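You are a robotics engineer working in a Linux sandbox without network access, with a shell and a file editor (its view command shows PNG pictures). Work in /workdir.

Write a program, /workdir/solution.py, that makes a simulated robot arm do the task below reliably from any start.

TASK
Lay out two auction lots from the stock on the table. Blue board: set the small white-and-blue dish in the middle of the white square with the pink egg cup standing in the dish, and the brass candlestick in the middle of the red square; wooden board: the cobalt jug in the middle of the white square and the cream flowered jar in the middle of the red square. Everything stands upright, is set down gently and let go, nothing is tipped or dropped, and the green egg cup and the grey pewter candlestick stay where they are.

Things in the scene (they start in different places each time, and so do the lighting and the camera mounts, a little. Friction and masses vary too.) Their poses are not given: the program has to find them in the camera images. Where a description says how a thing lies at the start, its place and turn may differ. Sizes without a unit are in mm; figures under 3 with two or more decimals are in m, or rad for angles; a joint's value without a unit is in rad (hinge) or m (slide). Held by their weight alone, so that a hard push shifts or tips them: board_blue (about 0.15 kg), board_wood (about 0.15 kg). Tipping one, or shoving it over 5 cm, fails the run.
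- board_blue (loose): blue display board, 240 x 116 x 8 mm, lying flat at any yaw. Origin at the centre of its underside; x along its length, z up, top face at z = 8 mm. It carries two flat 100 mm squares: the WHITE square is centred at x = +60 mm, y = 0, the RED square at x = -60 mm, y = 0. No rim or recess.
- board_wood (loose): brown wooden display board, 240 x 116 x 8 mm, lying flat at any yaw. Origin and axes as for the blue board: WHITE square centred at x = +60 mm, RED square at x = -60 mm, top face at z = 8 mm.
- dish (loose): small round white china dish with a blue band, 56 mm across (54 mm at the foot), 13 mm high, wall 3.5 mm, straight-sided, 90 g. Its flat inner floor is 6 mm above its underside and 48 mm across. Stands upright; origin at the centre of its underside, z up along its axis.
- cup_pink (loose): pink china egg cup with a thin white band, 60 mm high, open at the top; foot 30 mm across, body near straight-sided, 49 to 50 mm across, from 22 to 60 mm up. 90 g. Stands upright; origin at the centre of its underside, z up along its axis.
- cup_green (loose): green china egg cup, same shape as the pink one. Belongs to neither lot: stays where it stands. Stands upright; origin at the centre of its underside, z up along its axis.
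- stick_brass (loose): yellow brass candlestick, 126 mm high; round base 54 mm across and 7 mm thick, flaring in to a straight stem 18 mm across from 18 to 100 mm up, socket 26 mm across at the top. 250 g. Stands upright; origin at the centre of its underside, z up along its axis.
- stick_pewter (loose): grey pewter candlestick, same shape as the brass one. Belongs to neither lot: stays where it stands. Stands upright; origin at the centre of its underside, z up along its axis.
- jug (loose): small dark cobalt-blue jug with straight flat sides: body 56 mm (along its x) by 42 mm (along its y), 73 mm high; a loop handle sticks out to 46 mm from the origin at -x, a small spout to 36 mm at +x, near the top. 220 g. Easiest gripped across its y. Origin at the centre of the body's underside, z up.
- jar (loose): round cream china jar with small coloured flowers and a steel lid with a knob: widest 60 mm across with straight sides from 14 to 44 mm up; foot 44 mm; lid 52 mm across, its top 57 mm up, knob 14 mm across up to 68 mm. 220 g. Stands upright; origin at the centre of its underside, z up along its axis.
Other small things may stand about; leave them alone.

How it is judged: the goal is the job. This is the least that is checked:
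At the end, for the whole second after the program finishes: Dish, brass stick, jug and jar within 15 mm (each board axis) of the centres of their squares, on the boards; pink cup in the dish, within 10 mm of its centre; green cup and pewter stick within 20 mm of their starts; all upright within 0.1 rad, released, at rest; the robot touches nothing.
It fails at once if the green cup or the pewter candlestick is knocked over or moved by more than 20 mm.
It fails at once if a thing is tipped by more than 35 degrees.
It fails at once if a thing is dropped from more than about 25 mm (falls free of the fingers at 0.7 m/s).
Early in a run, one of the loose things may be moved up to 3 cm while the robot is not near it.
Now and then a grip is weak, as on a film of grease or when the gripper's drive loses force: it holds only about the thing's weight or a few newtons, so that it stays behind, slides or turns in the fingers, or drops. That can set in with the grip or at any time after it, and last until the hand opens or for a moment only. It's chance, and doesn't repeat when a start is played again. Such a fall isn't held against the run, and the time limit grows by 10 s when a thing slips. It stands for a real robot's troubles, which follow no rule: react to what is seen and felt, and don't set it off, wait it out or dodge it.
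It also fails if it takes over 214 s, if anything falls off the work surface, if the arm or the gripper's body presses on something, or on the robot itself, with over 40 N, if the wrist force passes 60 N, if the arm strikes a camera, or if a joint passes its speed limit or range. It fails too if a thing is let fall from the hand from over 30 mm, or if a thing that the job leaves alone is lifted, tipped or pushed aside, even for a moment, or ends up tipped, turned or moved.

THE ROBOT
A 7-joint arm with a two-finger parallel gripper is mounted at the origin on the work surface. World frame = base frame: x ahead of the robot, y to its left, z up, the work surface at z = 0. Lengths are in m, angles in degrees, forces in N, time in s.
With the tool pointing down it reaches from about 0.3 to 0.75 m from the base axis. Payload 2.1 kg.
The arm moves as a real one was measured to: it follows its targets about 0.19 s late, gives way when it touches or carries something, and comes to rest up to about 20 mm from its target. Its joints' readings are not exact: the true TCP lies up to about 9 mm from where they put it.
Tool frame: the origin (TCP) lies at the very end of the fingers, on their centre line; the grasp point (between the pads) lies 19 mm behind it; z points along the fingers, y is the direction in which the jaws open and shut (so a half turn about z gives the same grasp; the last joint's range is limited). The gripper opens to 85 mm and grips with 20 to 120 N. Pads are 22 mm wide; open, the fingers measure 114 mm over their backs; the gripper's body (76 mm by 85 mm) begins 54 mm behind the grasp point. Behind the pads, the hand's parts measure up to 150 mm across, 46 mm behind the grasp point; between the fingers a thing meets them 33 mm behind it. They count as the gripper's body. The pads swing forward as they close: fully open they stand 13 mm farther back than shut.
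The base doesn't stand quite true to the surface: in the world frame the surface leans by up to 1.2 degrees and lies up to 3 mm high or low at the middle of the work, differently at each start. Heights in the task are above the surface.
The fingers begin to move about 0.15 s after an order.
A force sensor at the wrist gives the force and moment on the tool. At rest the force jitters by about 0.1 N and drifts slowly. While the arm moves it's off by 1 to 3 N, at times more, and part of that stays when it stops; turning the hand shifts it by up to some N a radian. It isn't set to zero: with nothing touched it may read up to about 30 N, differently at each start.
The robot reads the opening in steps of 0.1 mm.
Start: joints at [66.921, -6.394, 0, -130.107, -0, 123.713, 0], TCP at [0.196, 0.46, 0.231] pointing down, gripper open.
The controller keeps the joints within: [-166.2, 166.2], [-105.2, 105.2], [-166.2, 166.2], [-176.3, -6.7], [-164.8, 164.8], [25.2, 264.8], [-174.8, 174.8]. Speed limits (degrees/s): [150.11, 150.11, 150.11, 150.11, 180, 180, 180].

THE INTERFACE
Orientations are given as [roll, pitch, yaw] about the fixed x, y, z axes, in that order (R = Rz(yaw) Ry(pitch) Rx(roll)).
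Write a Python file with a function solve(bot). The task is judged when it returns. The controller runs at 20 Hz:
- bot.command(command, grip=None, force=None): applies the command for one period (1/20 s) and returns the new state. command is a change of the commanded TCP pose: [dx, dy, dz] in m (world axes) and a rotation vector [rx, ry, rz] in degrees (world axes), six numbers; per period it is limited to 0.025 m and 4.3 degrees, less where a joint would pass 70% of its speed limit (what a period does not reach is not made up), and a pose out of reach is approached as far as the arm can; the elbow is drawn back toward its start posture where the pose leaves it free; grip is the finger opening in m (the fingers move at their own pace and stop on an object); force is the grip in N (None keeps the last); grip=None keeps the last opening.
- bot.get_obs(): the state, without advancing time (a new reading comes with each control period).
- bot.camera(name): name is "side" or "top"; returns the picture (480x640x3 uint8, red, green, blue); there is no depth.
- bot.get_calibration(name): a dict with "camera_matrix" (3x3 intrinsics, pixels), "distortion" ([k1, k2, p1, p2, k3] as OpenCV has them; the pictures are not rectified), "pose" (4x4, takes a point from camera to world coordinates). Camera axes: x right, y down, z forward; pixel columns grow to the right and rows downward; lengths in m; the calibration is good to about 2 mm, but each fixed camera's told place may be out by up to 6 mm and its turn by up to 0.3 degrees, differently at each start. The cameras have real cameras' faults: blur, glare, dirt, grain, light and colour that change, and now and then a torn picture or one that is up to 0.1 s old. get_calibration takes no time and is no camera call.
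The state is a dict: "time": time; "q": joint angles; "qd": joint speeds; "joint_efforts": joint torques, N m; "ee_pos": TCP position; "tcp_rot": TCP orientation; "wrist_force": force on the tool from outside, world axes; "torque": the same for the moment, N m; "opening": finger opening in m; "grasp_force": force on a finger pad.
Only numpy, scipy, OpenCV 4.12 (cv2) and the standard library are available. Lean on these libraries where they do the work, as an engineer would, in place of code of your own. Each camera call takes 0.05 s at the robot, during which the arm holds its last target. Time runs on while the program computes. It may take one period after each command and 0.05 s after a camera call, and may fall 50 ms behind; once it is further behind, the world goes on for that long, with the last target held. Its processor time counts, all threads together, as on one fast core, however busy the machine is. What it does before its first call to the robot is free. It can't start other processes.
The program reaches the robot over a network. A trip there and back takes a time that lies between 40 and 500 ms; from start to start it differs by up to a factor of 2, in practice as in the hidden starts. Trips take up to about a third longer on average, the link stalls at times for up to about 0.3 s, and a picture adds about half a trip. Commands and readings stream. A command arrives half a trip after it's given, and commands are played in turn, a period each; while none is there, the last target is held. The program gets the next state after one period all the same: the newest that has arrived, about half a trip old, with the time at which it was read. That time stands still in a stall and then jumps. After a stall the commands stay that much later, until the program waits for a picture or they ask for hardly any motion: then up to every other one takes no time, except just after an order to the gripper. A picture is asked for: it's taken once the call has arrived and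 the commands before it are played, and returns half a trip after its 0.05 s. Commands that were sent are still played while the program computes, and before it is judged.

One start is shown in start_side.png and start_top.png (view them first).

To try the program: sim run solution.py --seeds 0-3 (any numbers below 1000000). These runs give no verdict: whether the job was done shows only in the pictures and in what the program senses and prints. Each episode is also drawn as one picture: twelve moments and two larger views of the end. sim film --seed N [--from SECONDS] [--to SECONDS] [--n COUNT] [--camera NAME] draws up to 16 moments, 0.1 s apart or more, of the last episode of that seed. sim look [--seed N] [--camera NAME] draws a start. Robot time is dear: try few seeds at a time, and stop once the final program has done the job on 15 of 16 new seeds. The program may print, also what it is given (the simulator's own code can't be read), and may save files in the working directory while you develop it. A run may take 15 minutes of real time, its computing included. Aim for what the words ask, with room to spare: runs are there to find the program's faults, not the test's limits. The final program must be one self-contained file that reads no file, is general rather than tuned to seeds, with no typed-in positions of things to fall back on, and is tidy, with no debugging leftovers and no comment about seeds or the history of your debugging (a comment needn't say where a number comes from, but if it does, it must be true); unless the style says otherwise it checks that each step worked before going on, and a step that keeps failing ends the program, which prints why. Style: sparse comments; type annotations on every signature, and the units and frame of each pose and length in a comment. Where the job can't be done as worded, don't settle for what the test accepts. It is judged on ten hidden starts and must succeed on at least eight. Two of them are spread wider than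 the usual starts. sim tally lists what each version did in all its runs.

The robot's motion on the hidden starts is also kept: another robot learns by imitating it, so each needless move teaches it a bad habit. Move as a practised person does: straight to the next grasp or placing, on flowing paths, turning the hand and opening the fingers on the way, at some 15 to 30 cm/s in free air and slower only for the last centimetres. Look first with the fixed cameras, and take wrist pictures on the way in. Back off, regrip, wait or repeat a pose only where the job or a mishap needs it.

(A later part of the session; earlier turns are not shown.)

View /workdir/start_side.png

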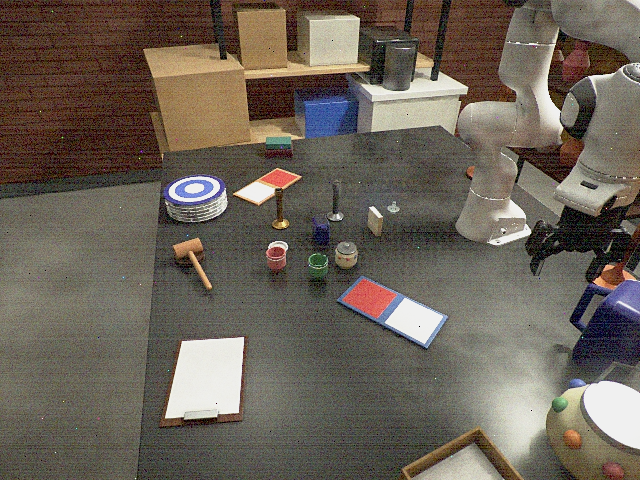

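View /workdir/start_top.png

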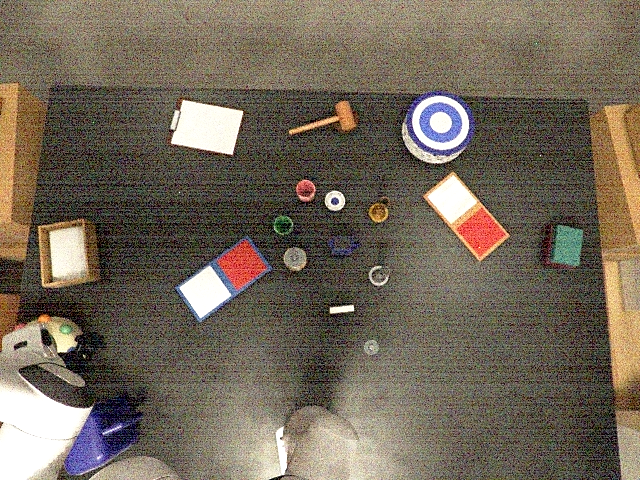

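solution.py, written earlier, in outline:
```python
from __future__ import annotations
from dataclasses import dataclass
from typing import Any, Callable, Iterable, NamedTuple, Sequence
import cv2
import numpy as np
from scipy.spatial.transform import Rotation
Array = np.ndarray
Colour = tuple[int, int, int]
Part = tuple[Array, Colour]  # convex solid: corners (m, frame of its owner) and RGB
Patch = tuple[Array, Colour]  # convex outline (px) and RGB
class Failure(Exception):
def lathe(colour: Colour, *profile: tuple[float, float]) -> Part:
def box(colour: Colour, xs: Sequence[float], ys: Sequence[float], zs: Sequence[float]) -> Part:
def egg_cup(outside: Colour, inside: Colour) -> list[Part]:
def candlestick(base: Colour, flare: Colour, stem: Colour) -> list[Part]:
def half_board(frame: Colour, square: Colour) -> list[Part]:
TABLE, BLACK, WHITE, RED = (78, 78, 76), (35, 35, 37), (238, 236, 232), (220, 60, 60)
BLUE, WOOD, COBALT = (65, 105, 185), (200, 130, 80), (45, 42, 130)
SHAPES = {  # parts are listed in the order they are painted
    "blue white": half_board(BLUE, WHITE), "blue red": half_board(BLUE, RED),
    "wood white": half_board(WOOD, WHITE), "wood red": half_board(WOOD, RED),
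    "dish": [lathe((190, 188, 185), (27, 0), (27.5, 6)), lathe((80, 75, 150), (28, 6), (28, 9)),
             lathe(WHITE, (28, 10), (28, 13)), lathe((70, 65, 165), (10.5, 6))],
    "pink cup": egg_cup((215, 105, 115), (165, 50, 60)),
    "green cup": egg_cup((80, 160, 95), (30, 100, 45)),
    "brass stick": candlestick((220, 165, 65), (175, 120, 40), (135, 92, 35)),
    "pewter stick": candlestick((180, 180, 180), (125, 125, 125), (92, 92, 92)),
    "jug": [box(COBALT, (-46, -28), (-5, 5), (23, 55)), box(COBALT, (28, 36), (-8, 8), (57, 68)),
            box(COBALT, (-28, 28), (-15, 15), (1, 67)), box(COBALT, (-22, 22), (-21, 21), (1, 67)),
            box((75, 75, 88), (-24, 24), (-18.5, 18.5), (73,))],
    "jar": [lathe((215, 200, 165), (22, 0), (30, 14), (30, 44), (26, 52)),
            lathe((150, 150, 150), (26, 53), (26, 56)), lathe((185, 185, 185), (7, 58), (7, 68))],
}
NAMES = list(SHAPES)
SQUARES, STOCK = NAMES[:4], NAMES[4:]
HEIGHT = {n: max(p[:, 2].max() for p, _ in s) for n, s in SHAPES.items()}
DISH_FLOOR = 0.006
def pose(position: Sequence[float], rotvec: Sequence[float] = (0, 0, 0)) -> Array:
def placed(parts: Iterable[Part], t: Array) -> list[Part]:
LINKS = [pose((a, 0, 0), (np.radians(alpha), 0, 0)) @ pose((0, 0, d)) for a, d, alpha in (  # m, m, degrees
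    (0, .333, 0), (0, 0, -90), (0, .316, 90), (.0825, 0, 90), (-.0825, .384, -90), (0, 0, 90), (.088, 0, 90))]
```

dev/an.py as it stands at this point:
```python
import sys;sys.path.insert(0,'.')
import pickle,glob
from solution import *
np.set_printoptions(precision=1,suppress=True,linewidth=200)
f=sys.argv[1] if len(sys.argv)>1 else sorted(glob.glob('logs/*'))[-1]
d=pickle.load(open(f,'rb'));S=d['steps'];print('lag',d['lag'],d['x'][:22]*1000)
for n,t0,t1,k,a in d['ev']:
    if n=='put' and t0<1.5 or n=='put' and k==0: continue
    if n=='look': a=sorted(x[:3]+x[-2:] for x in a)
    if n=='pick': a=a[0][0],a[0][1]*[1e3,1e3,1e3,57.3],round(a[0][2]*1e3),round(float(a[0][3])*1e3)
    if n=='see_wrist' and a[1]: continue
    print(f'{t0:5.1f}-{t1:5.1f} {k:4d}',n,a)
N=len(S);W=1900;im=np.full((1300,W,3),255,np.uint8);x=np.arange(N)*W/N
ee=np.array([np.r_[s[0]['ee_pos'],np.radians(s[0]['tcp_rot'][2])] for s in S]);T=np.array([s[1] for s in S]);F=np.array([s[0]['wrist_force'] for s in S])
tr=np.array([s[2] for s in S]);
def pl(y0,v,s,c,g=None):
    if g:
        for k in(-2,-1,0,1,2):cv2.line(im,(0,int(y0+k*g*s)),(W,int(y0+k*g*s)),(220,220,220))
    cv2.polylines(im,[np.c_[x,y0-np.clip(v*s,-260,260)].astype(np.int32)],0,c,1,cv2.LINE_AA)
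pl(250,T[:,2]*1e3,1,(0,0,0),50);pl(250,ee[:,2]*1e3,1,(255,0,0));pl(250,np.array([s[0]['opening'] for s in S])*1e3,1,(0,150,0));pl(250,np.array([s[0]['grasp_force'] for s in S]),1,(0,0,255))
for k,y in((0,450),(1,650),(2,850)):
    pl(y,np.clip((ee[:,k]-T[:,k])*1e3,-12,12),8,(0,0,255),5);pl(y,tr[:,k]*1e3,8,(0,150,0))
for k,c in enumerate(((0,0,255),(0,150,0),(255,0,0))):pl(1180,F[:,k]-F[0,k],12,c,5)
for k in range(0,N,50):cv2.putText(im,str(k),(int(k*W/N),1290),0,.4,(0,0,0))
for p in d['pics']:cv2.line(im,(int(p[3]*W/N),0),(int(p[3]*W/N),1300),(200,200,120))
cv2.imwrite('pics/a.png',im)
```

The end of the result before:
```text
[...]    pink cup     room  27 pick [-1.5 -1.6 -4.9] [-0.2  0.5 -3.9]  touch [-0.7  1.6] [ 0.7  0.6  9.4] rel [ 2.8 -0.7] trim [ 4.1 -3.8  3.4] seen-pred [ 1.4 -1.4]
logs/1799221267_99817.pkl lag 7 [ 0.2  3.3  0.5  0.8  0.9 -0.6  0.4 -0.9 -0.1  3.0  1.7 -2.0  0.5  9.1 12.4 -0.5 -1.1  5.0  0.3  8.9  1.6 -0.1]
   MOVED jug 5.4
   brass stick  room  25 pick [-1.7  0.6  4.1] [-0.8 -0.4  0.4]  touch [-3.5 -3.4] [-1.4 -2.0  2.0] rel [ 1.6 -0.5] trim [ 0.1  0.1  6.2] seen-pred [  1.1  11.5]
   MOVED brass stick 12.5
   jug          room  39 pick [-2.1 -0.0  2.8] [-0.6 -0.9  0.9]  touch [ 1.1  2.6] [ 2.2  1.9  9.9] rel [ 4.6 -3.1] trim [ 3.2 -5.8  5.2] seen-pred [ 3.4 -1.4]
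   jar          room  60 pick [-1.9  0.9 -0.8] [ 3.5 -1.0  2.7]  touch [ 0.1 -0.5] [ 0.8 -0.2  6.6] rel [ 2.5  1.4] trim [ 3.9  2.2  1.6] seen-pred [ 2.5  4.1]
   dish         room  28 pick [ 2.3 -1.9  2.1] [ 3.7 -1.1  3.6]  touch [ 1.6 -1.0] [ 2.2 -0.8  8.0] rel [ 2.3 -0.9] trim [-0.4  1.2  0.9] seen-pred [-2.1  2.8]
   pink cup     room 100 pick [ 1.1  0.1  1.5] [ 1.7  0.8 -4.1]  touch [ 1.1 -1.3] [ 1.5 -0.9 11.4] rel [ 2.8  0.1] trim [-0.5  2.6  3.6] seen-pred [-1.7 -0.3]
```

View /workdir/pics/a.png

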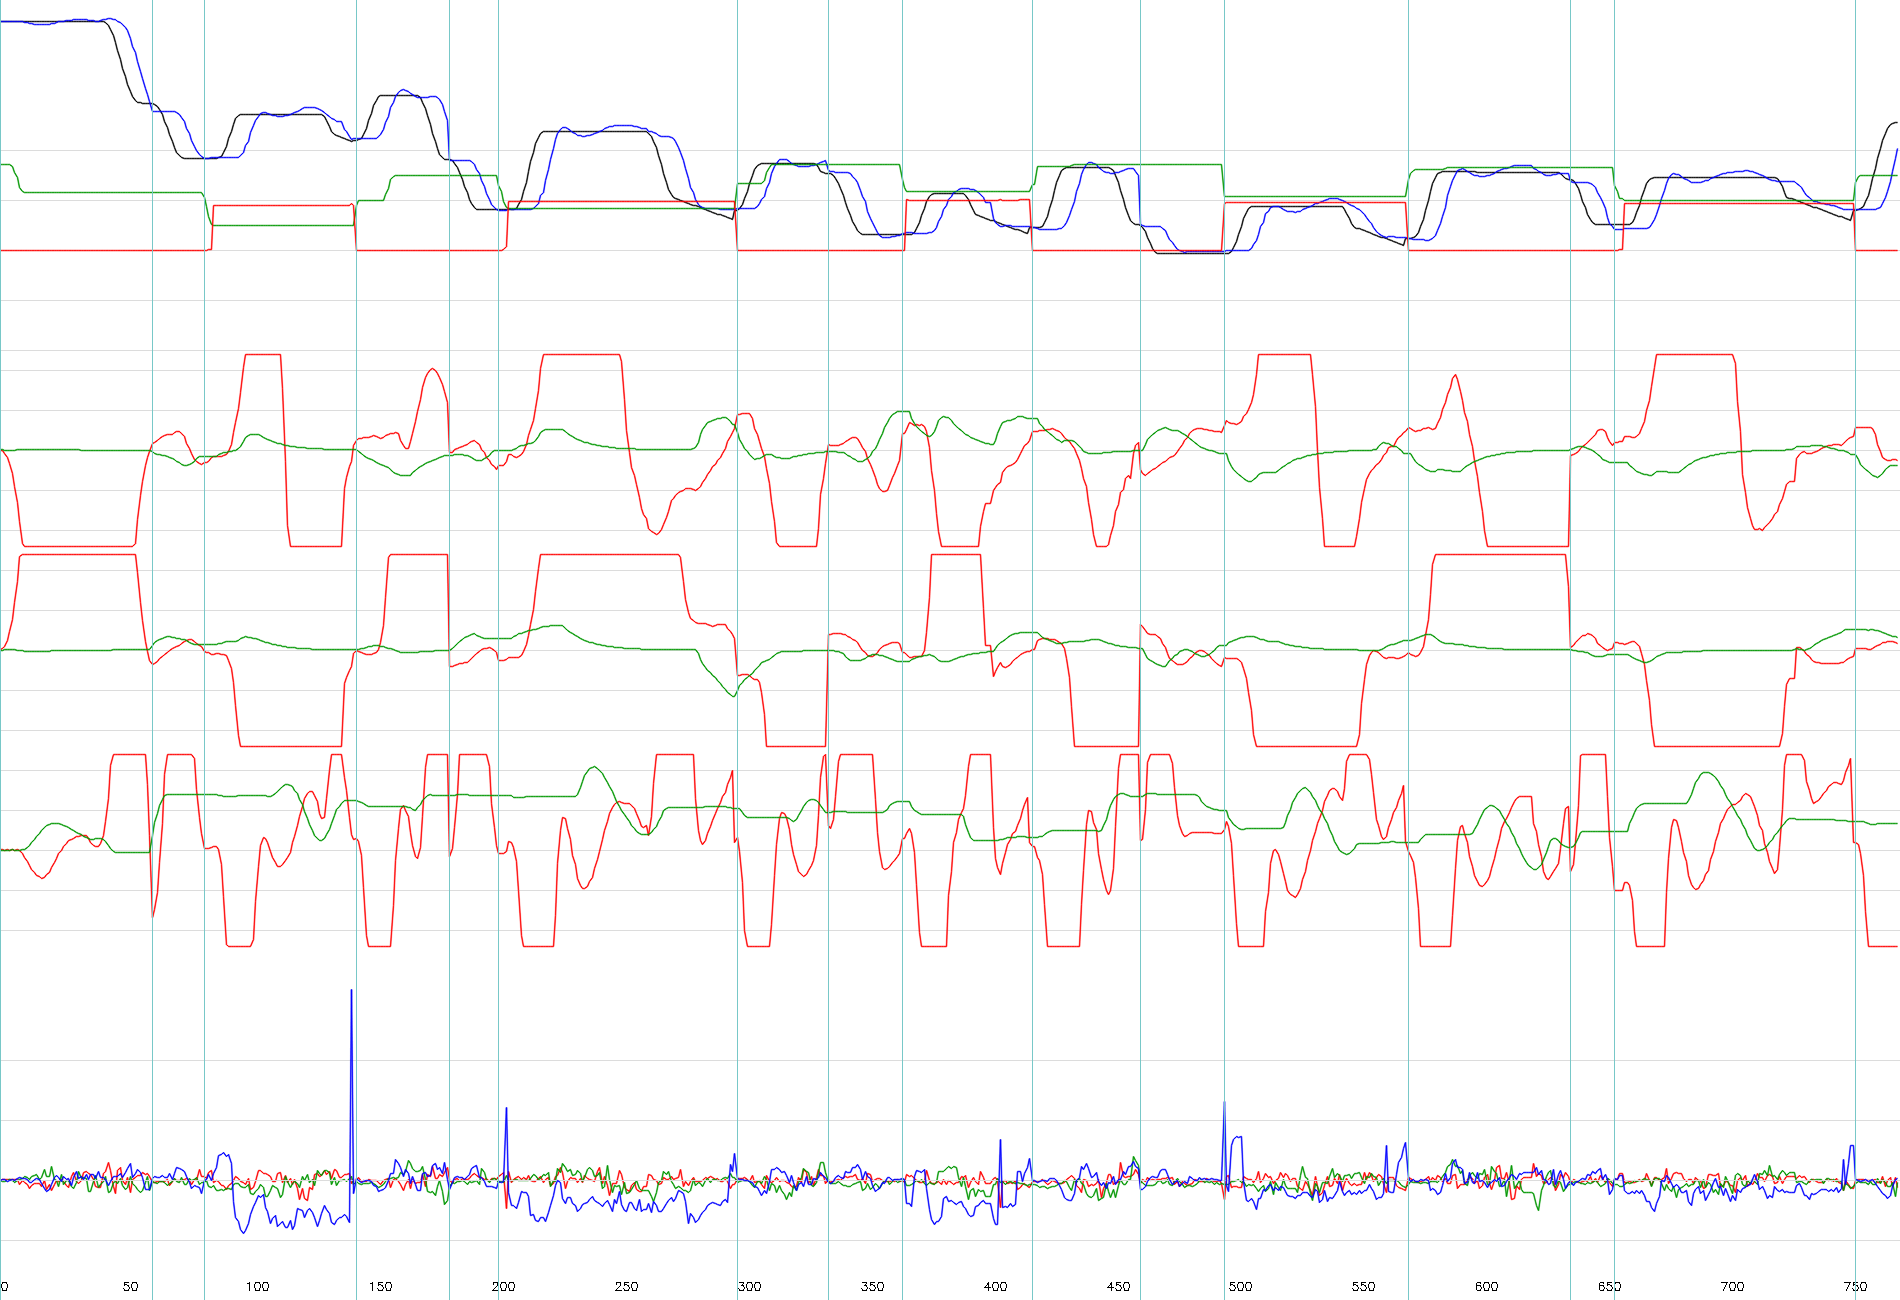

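```bash
cd /workdir; cat > dev/replay.py <<'E'
import sys;sys.path.insert(0,'.')
import pickle,glob
from solution import *
import solution as so
np.set_printoptions(precision=1,suppress=True,linewidth=200,sign=' ',floatmode='fixed')
n0=len(PRIOR);EX=list(range(n0,n0+4))
class Sc(Scene):
    def see_wrist(self,picture,q,opening,sigma):
        camera, f = picture.camera, self.links(q, self.x)
        if camera == "top":
            index, mark = 5, CAP;ex=lambda x:pose(x[EX[:3]])
            match = picture.match(self.patches(camera, placed(CAP_SHAPE, f[5] @ CAP)), 14, rim=False)
        else:
            index, mark = 7, COLLAR;ex=lambda x:pose((0,0,x[EX[3]]))
            match = picture.match(self.patches(camera, placed(hand_parts(opening), f[7])), 10,front=self.patches(camera, arm_parts(f)))
        pix=lambda x:self.project(camera,(self.links(q,x)[index]@ex(x)@mark)[:3,3],x)[0]
        z=self.project(camera,(f[index]@mark)[:3,3],self.x)[0]+match.shift
        if V:print('      wrist',camera,'%.2f'%match.score,z-pix(self.x))
        return match.score>.25 and self.fuse(pix,CAMERA[camera]+JOINTS+EX,z,sigma,4.5)
def replay(f,m,C):
    d=pickle.load(open(f,'rb'));S=d['steps'];P=d['pics'];sc=Sc(d['cal'])
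    from scipy.linalg import block_diag
    sc.x=np.r_[sc.x,m];sc.cov=block_diag(sc.cov,C)
    n=sum(p[3]==0 for p in P)
    sc.survey([Picture(c,np.uint8(np.mean([p[1] for p in P[:n] if p[0]==c],0))) for c in('top','side')],np.radians(P[0][2]['q']),.085)
    E=[(p[3]+.1+i*1e-3,'pic',p) for i,p in enumerate(P[n:])]
    for nm,t0,t1,k,a in d['ev']:
        if nm=='close': E+=[(max(i for i in range(k) if S[i][4]>0)+1.5,'rm',a[0]),(k,'close',a[0])]
        if nm=='let_go': E+=[(max(i for i in range(k) if S[i][4]==0)+1.5,'go',a[0]),(k+.2,'add',a[0])]
    first=True;pred={}
    for k,t,a in sorted(E,key=lambda e:e[0]):
        if t=='pic':
            pc=Picture(a[0],a[1]);q=np.radians(a[2]['q'])
            if a[0]=='top' or first:
                sc.see_wrist(pc,q,a[2]['opening'],.6)
                if a[0]=='side':first=False
            seen=sc.see_things(pc,q,a[2]['opening'],NAMES)
            for s in seen&set(pred):
                if V:print('   ',s,a[0],(sc.xy(s)-pred[s])*1e3)
                pred.pop(s)
            continue
        q=np.radians(S[int(k)-1][0]['q'])
        if t=='rm':sc.standing.remove(a)
        if t=='add':sc.standing.append(a)
        if t=='close':
            sc.assign(HOLD,lambda x:np.linalg.solve(sc.links(q,x)[7],np.r_[x[SPOT[a]],sc.table(x[SPOT[a]],x),1])[[0,2]],SURFACE+JOINTS+SPOT[a],.0008)
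            if V:print('    hold',a,np.linalg.solve(sc.links(q,sc.x)[7],np.r_[sc.base(a),1])[:3]*1e3)
            hy=sc.yaw[a]-S[int(k)-1][1][3]
        if t=='go':
            u=lambda x:(sc.links(q,x)[7]@(x[22],0,x[23],1))[:3]
            h=lambda x:u(x)[2:]-sc.table(u(x)[:2],x);su=sc.support(a,u(sc.x)[:2])
            if V:print('    touch z',(h(sc.x)-su)*1e3)
            sc.fuse(h,SURFACE+JOINTS+HOLD,np.array([su]),.0012,3);sc.assign(SPOT[a],lambda x:u(x)[:2],JOINTS+HOLD,.002);sc.yaw[a]=S[int(k)-1][1][3]+hy;pred[a]=sc.xy(a)
    return sc
V=len(sys.argv)>2
m=np.zeros(4);C=np.eye(4)*.004**2
for f in sorted(glob.glob('logs/*'))[-int(sys.argv[1]):]:
    sc=replay(f,m,C);m=sc.x[EX];C=sc.cov[np.ix_(EX,EX)];print(f,m*1e3,np.sqrt(np.diag(C))*1e3,sc.x[15:22]*1e3,np.sqrt(np.diag(sc.cov))[15:22]*1e3)
E
python3 dev/replay.py 5 v; sim film --seed 2 --from 6 --to 12.5 --n 16 --camera side
```

```text
      wrist top 0.86 [ 0.0 -0.2]
      wrist side 0.52 [-0.1  0.9]
      wrist top 0.84 [ 0.2 -0.2]
    hold brass stick [-0.4  1.2 90.6]
    touch z [ 0.6]
      wrist top 0.58 [ 1.0  0.8]
    brass stick side [-3.9  3.5]
      wrist top 0.74 [-0.1  0.7]
    hold jug [-4.0 -1.1 42.3]
    touch z [-0.2]
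      wrist top 0.83 [ 0.3 -0.3]
    jug side [ 1.6  1.3]
      wrist top 0.77 [ 1.0 -0.2]
    hold jar [-1.7  2.7 17.2]
    touch z [-0.4]
      wrist top 0.67 [ 0.3  0.4]
    jar side [ 4.1  0.4]
      wrist top 0.75 [ 0.2 -0.5]
    hold dish [-5.5 -2.4 -2.3]
    touch z [-0.2]
      wrist top 0.69 [-0.8  0.6]
    dish side [ 4.5  1.5]
      wrist top 0.74 [-0.2  0.2]
    hold pink cup [-7.1  0.0 29.7]
    touch z [-0.7]
      wrist top 0.69 [-0.3 -0.0]
    pink cup side [ 0.8  2.1]
logs/1799221128_17351.pkl [-0.2 -2.0  1.8 -0.4] [ 1.6  2.8  1.4  2.2] [ 1.6  3.5  3.4 -0.5  3.0 -0.6  0.0] [ 2.9  2.8  2.9  2.8  3.8  3.6  4.0]
      wrist top 0.70 [-2.5 -1.9]
      wrist side 0.58 [ 0.6 -1.3]
      wrist top 0.69 [ 0.4  0.1]
    hold brass stick [-2.9  1.1 93.0]
    touch z [-2.6]
      wrist top 0.68 [ 0.9 -0.0]
    brass stick side [ 3.2 -0.7]
      wrist top 0.60 [ 1.0  0.3]
    hold jug [-0.9  0.9 38.0]
    touch z [-0.6]
      wrist top 0.65 [ 0.3 -0.2]
    jug side [ 1.1 -1.9]
      wrist top 0.70 [-0.1  0.2]
    hold jar [  0.9   4.0  18.9]
    touch z [ 0.8]
      wrist top 0.59 [ 0.5  0.2]
    jar side [ 3.2  2.6]
      wrist top 0.73 [-0.4 -0.3]
    hold dish [ 2.1  3.3 -0.5]
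    touch z [-1.5]
      wrist top 0.78 [ 0.2  0.5]
      wrist top 0.69 [ 0.4  0.2]
    dish top [ 1.4 -0.4]
    hold pink cup [  1.3   1.2  28.7]
    touch z [-1.1]
      wrist top 0.74 [ 0.3  0.0]
    pink cup side [ 0.2 -0.2]
logs/1799221259_31723.pkl [-0.4 -0.8  1.0 -0.8] [ 1.2  2.3  1.0  1.7] [ 2.3 -0.3  2.0  2.9  0.1  1.0 -0.1] [ 2.9  2.7  2.9  2.6  3.7  3.2  4.0]
      wrist top 0.77 [-2.2  0.5]
      wrist side 0.66 [ 0.2  1.4]
      wrist top 0.79 [-0.2  0.1]
    hold brass stick [  0.1   1.7  90.6]
    touch z [ 1.2]
      wrist top 0.60 [ 2.0  1.0]
      wrist top 0.83 [-0.6  0.1]
    brass stick top [-1.2  4.4]
    hold jug [-0.7  0.7 39.0]
    touch z [-1.7]
      wrist top 0.60 [-0.7  0.3]
      wrist top 0.95 [-0.0 -0.3]
    jug top [ 1.9  1.8]
    hold jar [-2.2  0.4 18.9]
    touch z [-1.2]
      wrist top 0.72 [-0.2  0.0]
      wrist top 0.77 [ 0.6 -0.0]
    jar top [ 2.4  2.0]
    hold dish [-2.6 -1.4  0.4]
    touch z [-0.9]
      wrist top 0.71 [-0.2 -0.2]
    dish side [ 1.5  2.5]
      wrist top 0.68 [-0.3  0.2]
    hold pink cup [-0.6  0.7 25.5]
    touch z [ 0.3]
      wrist top 0.68 [-0.2 -0.1]
    pink cup side [ 0.0  0.8]
logs/1799221260_46474.pkl [-0.4 -2.7  1.6 -0.4] [ 1.0  2.0  0.8  1.4] [ 1.3  4.1  4.4 -2.8  3.7  0.4  0.0] [ 2.6  2.5  2.7  2.7  3.4  3.3  4.0]
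      wrist top 0.83 [-3.4  2.0]
      wrist side 0.70 [ 0.2  0.2]
      wrist top 0.75 [ 0.1 -0.1]
    hold brass stick [-5.0 -0.1 92.8]
    touch z [-0.3]
      wrist top 0.71 [-0.3 -0.4]
    brass stick side [ 0.8  0.3]
      wrist top 0.76 [-0.4  0.0]
    hold jug [-0.3  2.0 38.3]
    touch z [ 0.5]
      wrist top 0.65 [ 0.1 -0.8]
    jug side [ 4.1 -2.5]
      wrist top 0.75 [ 0.1  0.1]
    hold jar [  0.8   0.6  15.8]
    touch z [ 0.1]
      wrist top 0.75 [-0.3  0.3]
    jar side [ 4.4 -0.5]
      wrist top 0.94 [ 0.1 -0.4]
    hold dish [ 0.6  1.2 -1.0]
    touch z [-0.8]
      wrist top 0.79 [ 0.3 -0.6]
    dish side [ 4.1 -2.2]
      wrist top 0.81 [ 0.8  0.1]
    hold pink cup [ 1.4 -0.8 23.2]
    touch z [-0.6]
      wrist top 0.80 [ 0.2  0.1]
    pink cup side [ 1.6 -1.5]
logs/1799221261_82965.pkl [-0.9 -2.3  1.9 -0.1] [ 0.9  1.7  0.7  1.3] [ 2.9  1.0  3.1  1.0  0.3 -0.2  0.0] [ 2.8  2.7  3.0  2.7  3.7  3.0  4.0]
      wrist top 0.70 [-1.9 -2.3]
      wrist side 0.64 [ 1.1 -0.1]
      wrist top 0.74 [-0.5 -0.6]
    hold brass stick [-1.9  1.2 93.2]
    touch z [ 6.6]
      wrist top 0.54 [ 0.5  0.0]
    brass stick side [ 3.7  9.8]
      wrist top 0.68 [-0.4 -0.1]
    hold jug [-1.9 -0.6 39.9]
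    touch z [-0.9]
      wrist top 0.71 [-0.8 -0.2]
      wrist top 0.83 [ 0.1 -0.1]
    jug top [ 1.5 -0.4]
    hold jar [-4.6 -4.8 21.1]
    touch z [-0.2]
      wrist top 0.64 [ 0.3  0.2]
      wrist top 0.74 [ 0.2  0.0]
    jar top [ 1.9  3.0]
    hold dish [-3.7 -2.0  1.6]
    touch z [ 0.5]
      wrist top 0.78 [-0.8 -0.0]
    dish side [-1.1  2.4]
      wrist top 0.78 [ 0.5 -0.2]
    hold pink cup [-2.8 -0.5 23.2]
    touch z [ 1.1]
      wrist top 0.68 [-0.5 -0.2]
    pink cup side [-2.0 -0.6]
logs/1799221267_99817.pkl [-0.4 -2.7  2.2 -0.6] [ 0.8  1.6  0.6  1.2] [ 1.6 -1.3  4.1  0.3  2.7 -1.4 -0.0] [ 2.7  2.7  2.8  2.7  3.5  3.2  4.0]
picture: /workdir/pics/part_0_2.png
```

```bash
cd /workdir; cat > dev/crop.py <<'E'
import sys;sys.path.insert(0,'.');sys.path.insert(0,'dev')
import pickle,glob
from solution import *
d=pickle.load(open(sys.argv[1],'rb'));name=sys.argv[2];t0,t1=map(float,sys.argv[3:5]);out=[]
sc=Scene(d['cal'])
P=d['pics']
for i,p in enumerate(P):
    if not t0<=p[2]['time']<=t1: continue
    nx=next((r for r in P[i+1:] if r[3]>p[3]),None)
    sc.x,sc.yaw,sc.standing=(nx[4:7] if nx else (d['x'],p[5],p[6]))
    c=sc.project(p[0],sc.base(name)+(0,0,.05),sc.x)[0];s=5
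    M=np.array([[s,0,237-s*c[0]],[0,s,237-s*c[1]]]);o=cv2.warpAffine(p[1][...,::-1],M,(475,475),flags=cv2.INTER_CUBIC)
    for q,_ in sc.drawn(p[0],name)[:1]+sc.drawn(p[0],name)[-1:]: cv2.polylines(o,[np.int32((q@M[:,:2]+M[:,2])*16)],1,(255,255,0),1,cv2.LINE_AA,4)
    cv2.putText(o,'%.1f'%p[2]['time'],(5,20),0,.7,(0,255,255));out.append(o)
out=out[:16];out+=[out[0]*0]*(-len(out)%4)
cv2.imwrite('pics/a.png',np.vstack([np.hstack(out[i:i+4]) for i in range(0,len(out),4)]))
E
python3 dev/crop.py logs/1799221267_99817.pkl "brass stick" 0.8 20
python3 - <<'E'
import pickle,numpy as np
np.set_printoptions(precision=1,suppress=True,linewidth=200)
d=pickle.load(open('logs/1799221267_99817.pkl','rb'))
for i,s in list(enumerate(d['steps']))[78:150]:
    o=s[0]
    if i<92 or i>134 or i%4==0:print(i,round(o['time'],2),o['ee_pos']*1e3,s[1][:3]*1e3,o['tcp_rot'],o['wrist_force'],o['torque']*10,round(o['opening']*1e3,1),round(o['grasp_force'],1))
E
```

View /workdir/pics/a.png

View /workdir/pics/part_0_2.png

```text
78 6.38 [519.2  36.8 109.7] [519.7  35.5  91.7] [179.9  -0.2  36.8] [ -0.6  -2.3 -10. ] [ 1.5  1.1 -0.3] 58.0 0.0
79 6.44 [518.6  36.6 103.1] [519.7  35.5  91.7] [179.9   0.   36.7] [-0.2 -2.2 -9.7] [ 1.5  0.8 -0.3] 58.0 0.0
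80 6.48 [518.2  36.4  99.3] [519.7  35.5  91.7] [179.8   0.1  36.7] [-0.3 -2.1 -9.8] [ 1.6  0.8 -0.3] 58.0 0.0
81 6.53 [518.   36.1  95.8] [519.7  35.5  91.7] [179.8   0.3  36.7] [ 0.6 -2.7 -9.9] [ 1.4  0.9 -0.4] 58.0 0.0
82 6.58 [517.9  36.   93.8] [519.7  35.5  91.7] [179.8   0.4  36.7] [ -0.   -2.5 -10.4] [ 1.7  0.7 -0.2] 58.0 0.0
83 6.88 [518.1  35.3  91.9] [519.7  35.5  91.7] [-180.     0.3   36.7] [-0.  -2.5 -9.3] [ 1.5  0.6 -0.3] 52.1 0.0
84 6.94 [518.2  35.2  91.9] [519.7  35.5  91.7] [-180.     0.2   36.7] [-0.2 -2.3 -9.2] [ 1.4  0.8 -0.2] 43.5 0.0
85 7.01 [518.3  35.2  91.9] [519.7  35.5  91.7] [-180.     0.2   36.7] [ 0.3 -2.8 -8.8] [ 0.4  0.1 -0.1] 33.5 0.3
86 7.06 [518.8  34.9  92.1] [519.7  35.5  91.7] [180.    0.1  36.6] [ 0.5 -2.9 -9.3] [ 0.6 -0.9 -0.3] 26.0 0.4
87 7.1 [518.9  35.   92.1] [519.7  35.5  91.7] [180.    0.1  36.7] [-0.5 -2.7 -8.7] [ 1.5  1.1 -0.3] 24.6 44.2
88 7.13 [518.9  35.1  92.1] [519.7  35.5  91.7] [180.    0.1  36.7] [-0.4 -3.2 -8.2] [-0.3  0.6 -0.1] 24.6 44.3
89 7.2 [518.9  35.   92.1] [519.7  35.5  92. ] [180.    0.1  36.6] [-0.4 -3.2 -7.2] [ 0.2  1.4 -0.2] 24.6 44.4
90 7.25 [519.   35.   92.1] [519.7  35.5  93.9] [-180.     0.1   36.6] [-0.7 -3.1 -7.2] [ 0.7  1.8 -0.1] 24.6 44.4
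91 7.3 [519.   35.   92.1] [519.7  35.5  97.9] [-180.     0.1   36.6] [-0.8 -3.2 -7. ] [-1.1  1.3 -0.3] 24.6 44.6
92 7.34 [519.   35.   92.1] [519.6  35.7 103.9] [-180.     0.    36.6] [-1.1 -3.  -7.3] [-0.8  1.4 -0.2] 24.6 44.6
96 7.56 [518.2  34.9  92.4] [514.8  41.8 131.2] [-179.9    0.2   36.8] [  0.   -2.6 -12.4] [ 1.6 -0.3 -0.2] 24.6 44.2
100 7.76 [514.7  36.2 104.8] [500.4  61.7 135.7] [-179.7    1.3   36.9] [ -0.7  -2.9 -13.5] [ 0.9  0.1 -0.3] 24.6 44.2
104 7.95 [512.9  48.6 129.2] [478.3  97.5 135.6] [-180.     0.6   36.8] [ -0.4  -3.3 -11.2] [ 1.   0.2 -0.2] 24.6 44.3
108 8.16 [499.9  74.  137.1] [457.1 146.9 135.6] [179.7   0.3  36.6] [  0.3  -3.7 -11.5] [ 0.6  0.1 -0.3] 24.6 44.2
112 8.34 [476.9 111.2 134.1] [446.9 204.3 135.6] [-180.     0.9   36.6] [ -0.4  -2.9 -12.2] [ 0.9  0.5 -0.3] 24.6 44.2
116 8.56 [452.7 170.1 134.3] [454.1 262.8 135.6] [179.9   0.9  36.9] [  0.1  -2.  -13.2] [ 2.4  0.4 -0.3] 24.6 44.2
120 8.74 [443.2 220.7 137.2] [477.8 316.  135.6] [179.9   0.6  37.1] [ -0.3  -2.4 -13.1] [ 1.6  1.8 -0.3] 24.6 44.2
124 8.95 [451.7 277.7 142. ] [509.7 358.7 135.6] [-179.8    0.3   36.9] [ -1.8  -2.3 -12.4] [ 1.9  1.3 -0.2] 24.6 44.2
128 9.15 [476.9 326.3 142.4] [538.9 387.9 135.6] [-179.7    0.4   37. ] [  0.2  -2.7 -12.4] [ 1.9  0.7 -0.2] 24.6 44.2
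132 9.35 [509.7 364.1 137.2] [556.8 403.2 133.1] [-179.9    0.6   37.2] [  0.5  -1.5 -11.4] [ 2.5 -0.  -0.2] 24.6 44.2
135 9.51 [533.  385.6 131.6] [561.8 407.3 118.6] [-179.7    0.7   37.2] [ -0.2  -2.6 -12.8] [ 2.4 -0.3 -0.3] 24.6 44.2
136 9.54 [537.2 389.  130.5] [562.3 407.6 115.1] [-179.7    0.7   37.2] [  0.6  -2.1 -13. ] [ 2.2 -0.5 -0.2] 24.6 44.2
137 9.6 [543.9 394.1 128.6] [562.4 407.9 114.2] [-179.7    0.7   37.1] [  0.5  -2.8 -12.7] [ 2.1 -0.3 -0.3] 24.6 44.2
138 9.62 [545.8 395.5 128.1] [562.4 407.9 113.3] [-179.7    0.6   37.1] [ -0.1  -2.3 -12.4] [ 1.8  0.  -0.3] 24.6 44.2
139 9.62 [545.8 395.5 128.1] [562.4 407.9 112.4] [-179.7    0.6   37.1] [ -0.1  -2.3 -12.4] [ 1.8  0.  -0.3] 24.6 44.2
140 9.76 [557.6 403.7 120.5] [562.4 407.9 111.5] [-179.7    0.2   36.9] [  0.2  -2.3 -12.2] [ 2.3 -0.7 -0.2] 24.6 44.2
141 9.79 [558.9 404.5 118. ] [562.4 407.9 110.6] [-179.8    0.3   36.9] [  0.2  -2.4 -12.3] [ 2.2 -0.6 -0.2] 24.6 44.2
142 9.85 [560.3 405.3 113.7] [562.4 407.9 109.7] [-179.8    0.4   36.9] [  0.3  -2.2 -12.8] [ 1.9 -0.4 -0.2] 24.6 44.2
143 9.9 [561.  405.8 110.7] [562.4 407.9 108.8] [-179.8    0.5   36.9] [-0.6 -2.   6.6] [ 5.6  1.4 -0.3] 24.6 46.9
144 9.96 [563.  407.4 111.1] [562.4 407.9 109.7] [-179.8    0.3   36.9] [ -0.3  -2.7 -10.4] [ 0.8  1.6 -0.1] 24.6 44.4
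145 10.39 [563.6 407.8 111.1] [562.4 407.9 109.7] [179.9   0.2  36.9] [-0.3 -2.4 -9.2] [ 1.5  0.5 -0.2] 44.1 0.0
146 10.44 [563.7 407.6 111.1] [562.4 407.9 110. ] [179.9   0.2  36.9] [-0.1 -2.6 -9.3] [ 1.6  0.6 -0.2] 49.6 0.0
147 10.49 [563.9 407.5 111.1] [562.4 407.9 111.9] [179.9   0.2  36.9] [-0.4 -2.7 -9.4] [ 1.5  0.7 -0.3] 50.0 0.0
148 10.54 [563.9 407.4 111.1] [562.4 407.9 115.8] [179.9   0.2  36.9] [-0.3 -2.6 -9.4] [ 1.6  0.7 -0.3] 50.0 0.0
149 10.6 [564.  407.3 111.1] [562.4 407.8 121.8] [179.9   0.2  36.9] [-0.4 -2.6 -9.3] [ 1.5  0.6 -0.1] 50.0 0.0
```

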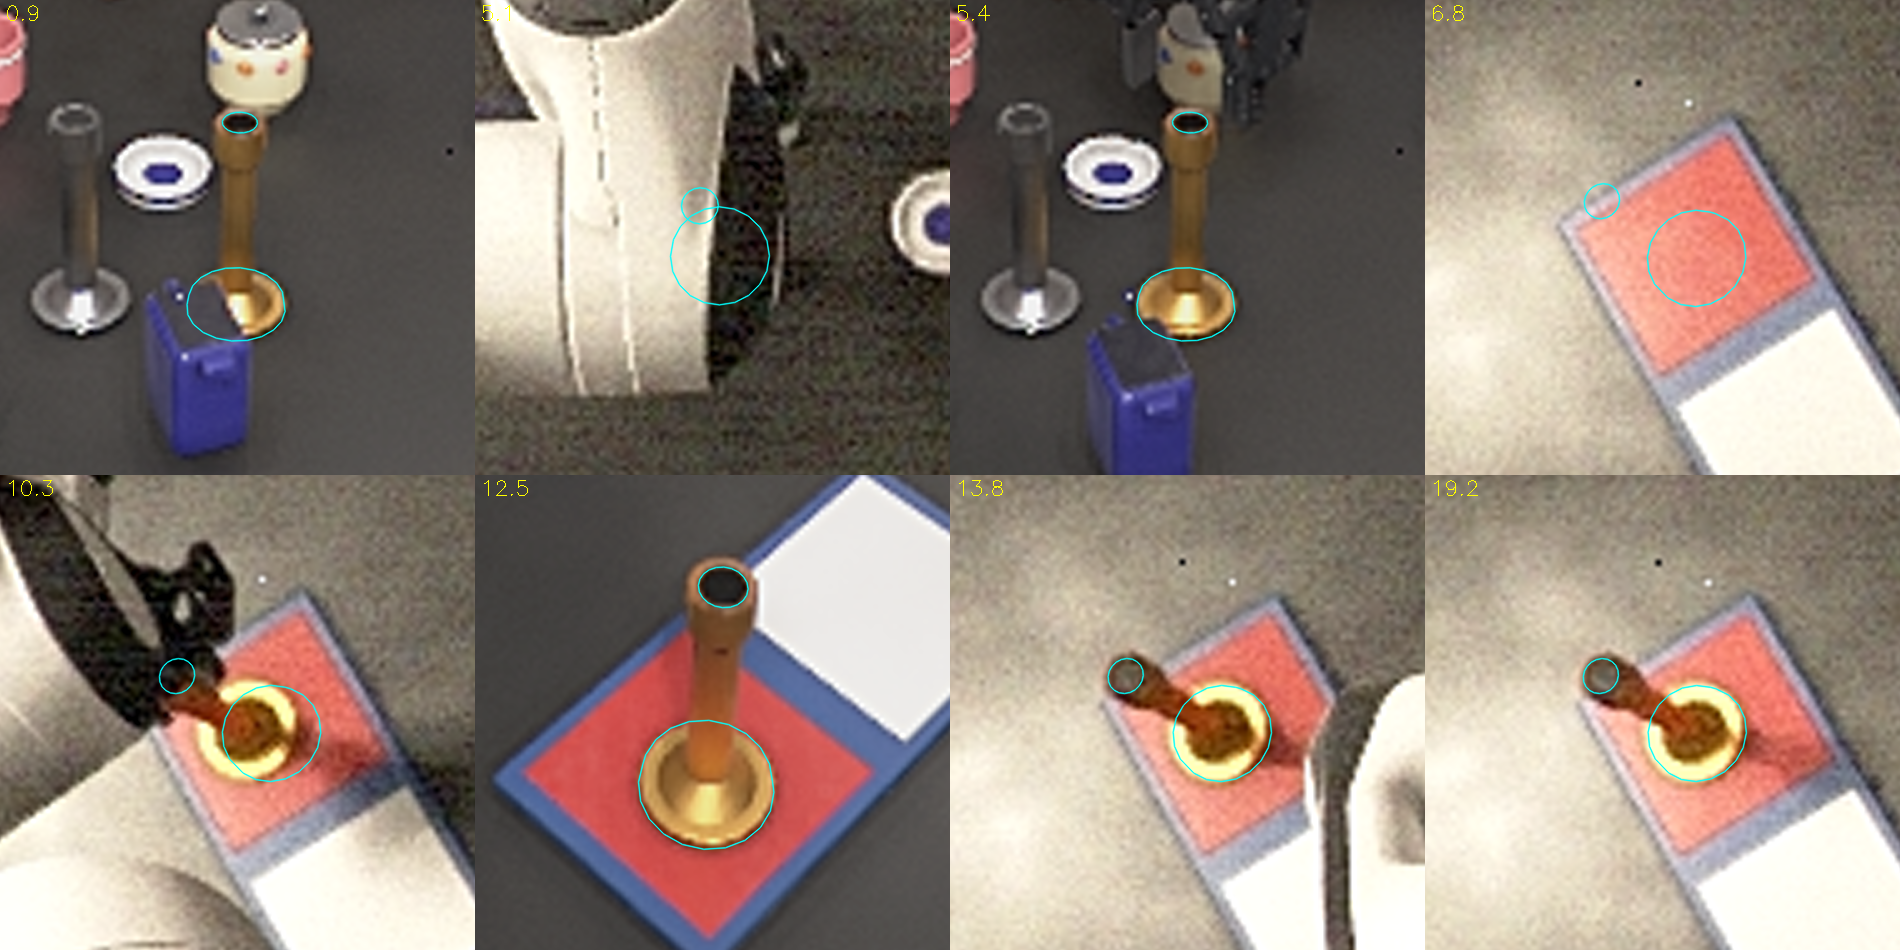

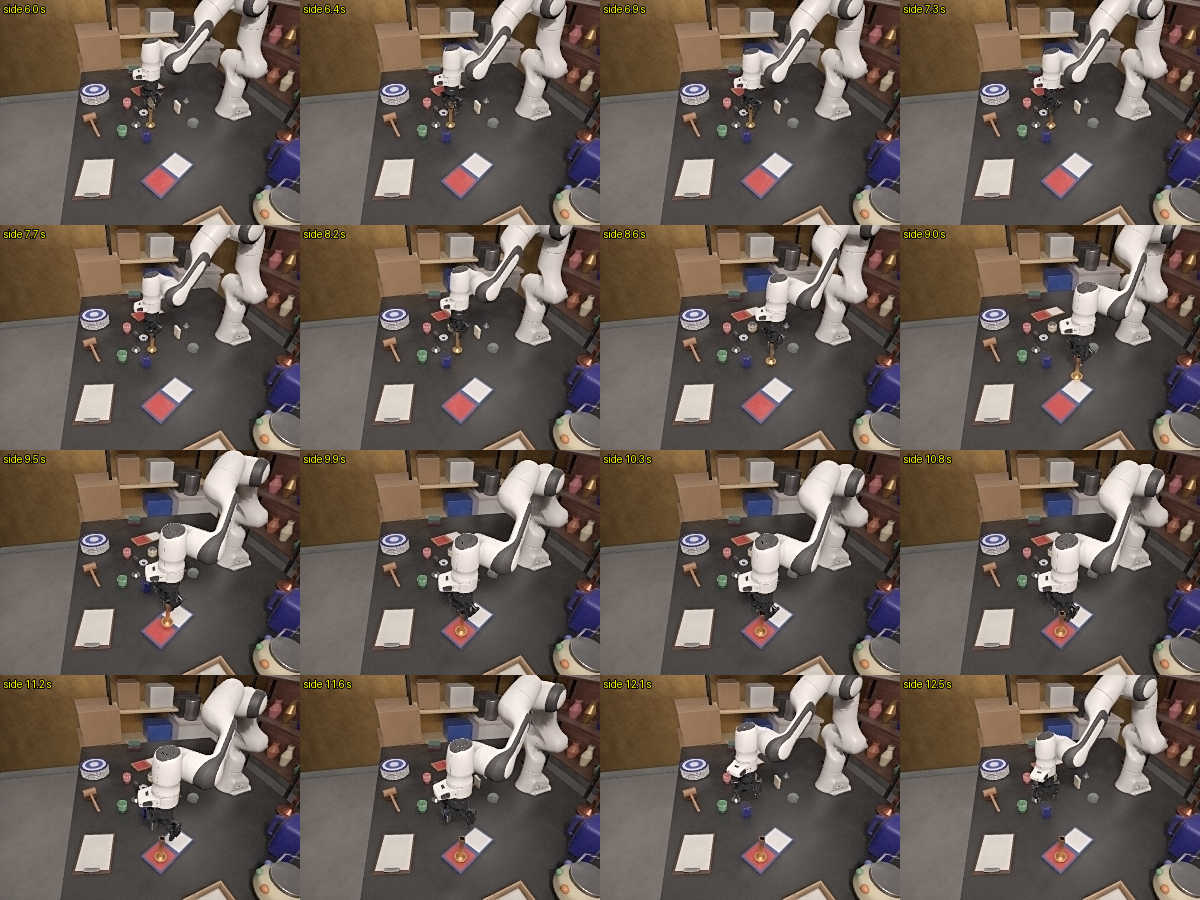

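```bash
cd /workdir; sim tally; python3 dev/crop.py logs/1799221261_82965.pkl "dish" 0.5 13; cat > dev/t4.py <<'E'
import sys;sys.path.insert(0,'.')
import pickle,glob,copy,collections
from solution import *
rng=np.random.default_rng(0);R=collections.defaultdict(collections.Counter)
for f in sorted(glob.glob('data/cap*')):
    d=pickle.load(open(f,'rb'));q=np.radians(d['obs']['q'])
    sc=Scene(d['cal']);sc.survey([Picture(n,np.uint8(np.mean(d[n][:2],0))) for n in('top','side')],q,.085)
    if len(sc.standing)<11:print(f,'missing',sc.standing)
    for cam in('top','side'):
      for im in d[cam][2:]:
        pc=Picture(cam,im)
        for n in STOCK+SQUARES[1::2]:
          grp=[n] if n in STOCK else [n,n.replace('red','white')]
          for mv in(0,.01,.02,.03,.03):
            s=copy.deepcopy(sc);a=rng.uniform(0,7)
            for g in grp:s.x[SPOT[g]]+=mv*np.array([np.cos(a),np.sin(a)])
            if n=='jug' and mv: s.yaw[n]+=rng.uniform(-.2,.2)
            seen=s.see_things(pc,q,.085,grp);e=max(np.linalg.norm(s.xy(g)-sc.xy(g)) for g in grp)
            if n=='jug' and mv and abs(s.yaw[n]-sc.yaw[n])>.1 and e<.004:R[cam,n,True]['yaw']+=1
            R[cam,n,mv>0]['unseen' if not seen else 'ok' if e<.004 else 'meh' if e<.008 else 'WRONG']+=1
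for k in sorted(R):print(k,dict(R[k]))
E
python3 dev/t4.py
```

View /workdir/pics/a.png

```text
version 1, dev/cap.py: 12 runs, on seeds 0-11; peak wrist force 0 N, highest fall 0 mm, largest shift of a thing to be left alone 0 mm
version 2, dev/mot.py: 1 runs, on seeds 0; peak wrist force 20 N, highest fall 0 mm, largest shift of a thing to be left alone 0 mm
version 3, dev/logged.py: 1 runs, on seeds 0; peak wrist force 17 N, highest fall 0 mm, largest shift of a thing to be left alone 0 mm
version 4, dev/logged.py: 4 runs, on seeds 1-4; peak wrist force 17 N, highest fall 0 mm, largest shift of a thing to be left alone 0 mm
The program as it stands hasn't run.
('side', 'blue red', False) {'ok': 24}
('side', 'blue red', True) {'ok': 92, 'WRONG': 4}
('side', 'brass stick', False) {'ok': 24}
('side', 'brass stick', True) {'ok': 89, 'meh': 6, 'WRONG': 1}
('side', 'dish', False) {'ok': 24}
('side', 'dish', True) {'ok': 94, 'unseen': 2}
('side', 'green cup', False) {'ok': 24}
('side', 'green cup', True) {'ok': 96}
('side', 'jar', False) {'ok': 24}
('side', 'jar', True) {'ok': 95, 'unseen': 1}
('side', 'jug', False) {'ok': 24}
('side', 'jug', True) {'yaw': 3, 'ok': 96}
('side', 'pewter stick', False) {'ok': 21, 'unseen': 3}
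('side', 'pewter stick', True) {'ok': 78, 'unseen': 16, 'WRONG': 2}
('side', 'pink cup', False) {'ok': 24}
('side', 'pink cup', True) {'ok': 96}
('side', 'wood red', False) {'ok': 24}
('side', 'wood red', True) {'ok': 95, 'WRONG': 1}
('top', 'blue red', False) {'ok': 24}
('top', 'blue red', True) {'ok': 96}
('top', 'brass stick', False) {'ok': 24}
('top', 'brass stick', True) {'ok': 96}
('top', 'dish', False) {'ok': 24}
('top', 'dish', True) {'ok': 96}
('top', 'green cup', False) {'ok': 24}
('top', 'green cup', True) {'ok': 96}
('top', 'jar', False) {'ok': 24}
('top', 'jar', True) {'ok': 96}
('top', 'jug', False) {'ok': 24}
('top', 'jug', True) {'ok': 95, 'unseen': 1}
('top', 'pewter stick', False) {'ok': 24}
('top', 'pewter stick', True) {'ok': 96}
('top', 'pink cup', False) {'ok': 24}
('top', 'pink cup', True) {'ok': 96}
('top', 'wood red', False) {'ok': 24}
('top', 'wood red', True) {'ok': 96}
```

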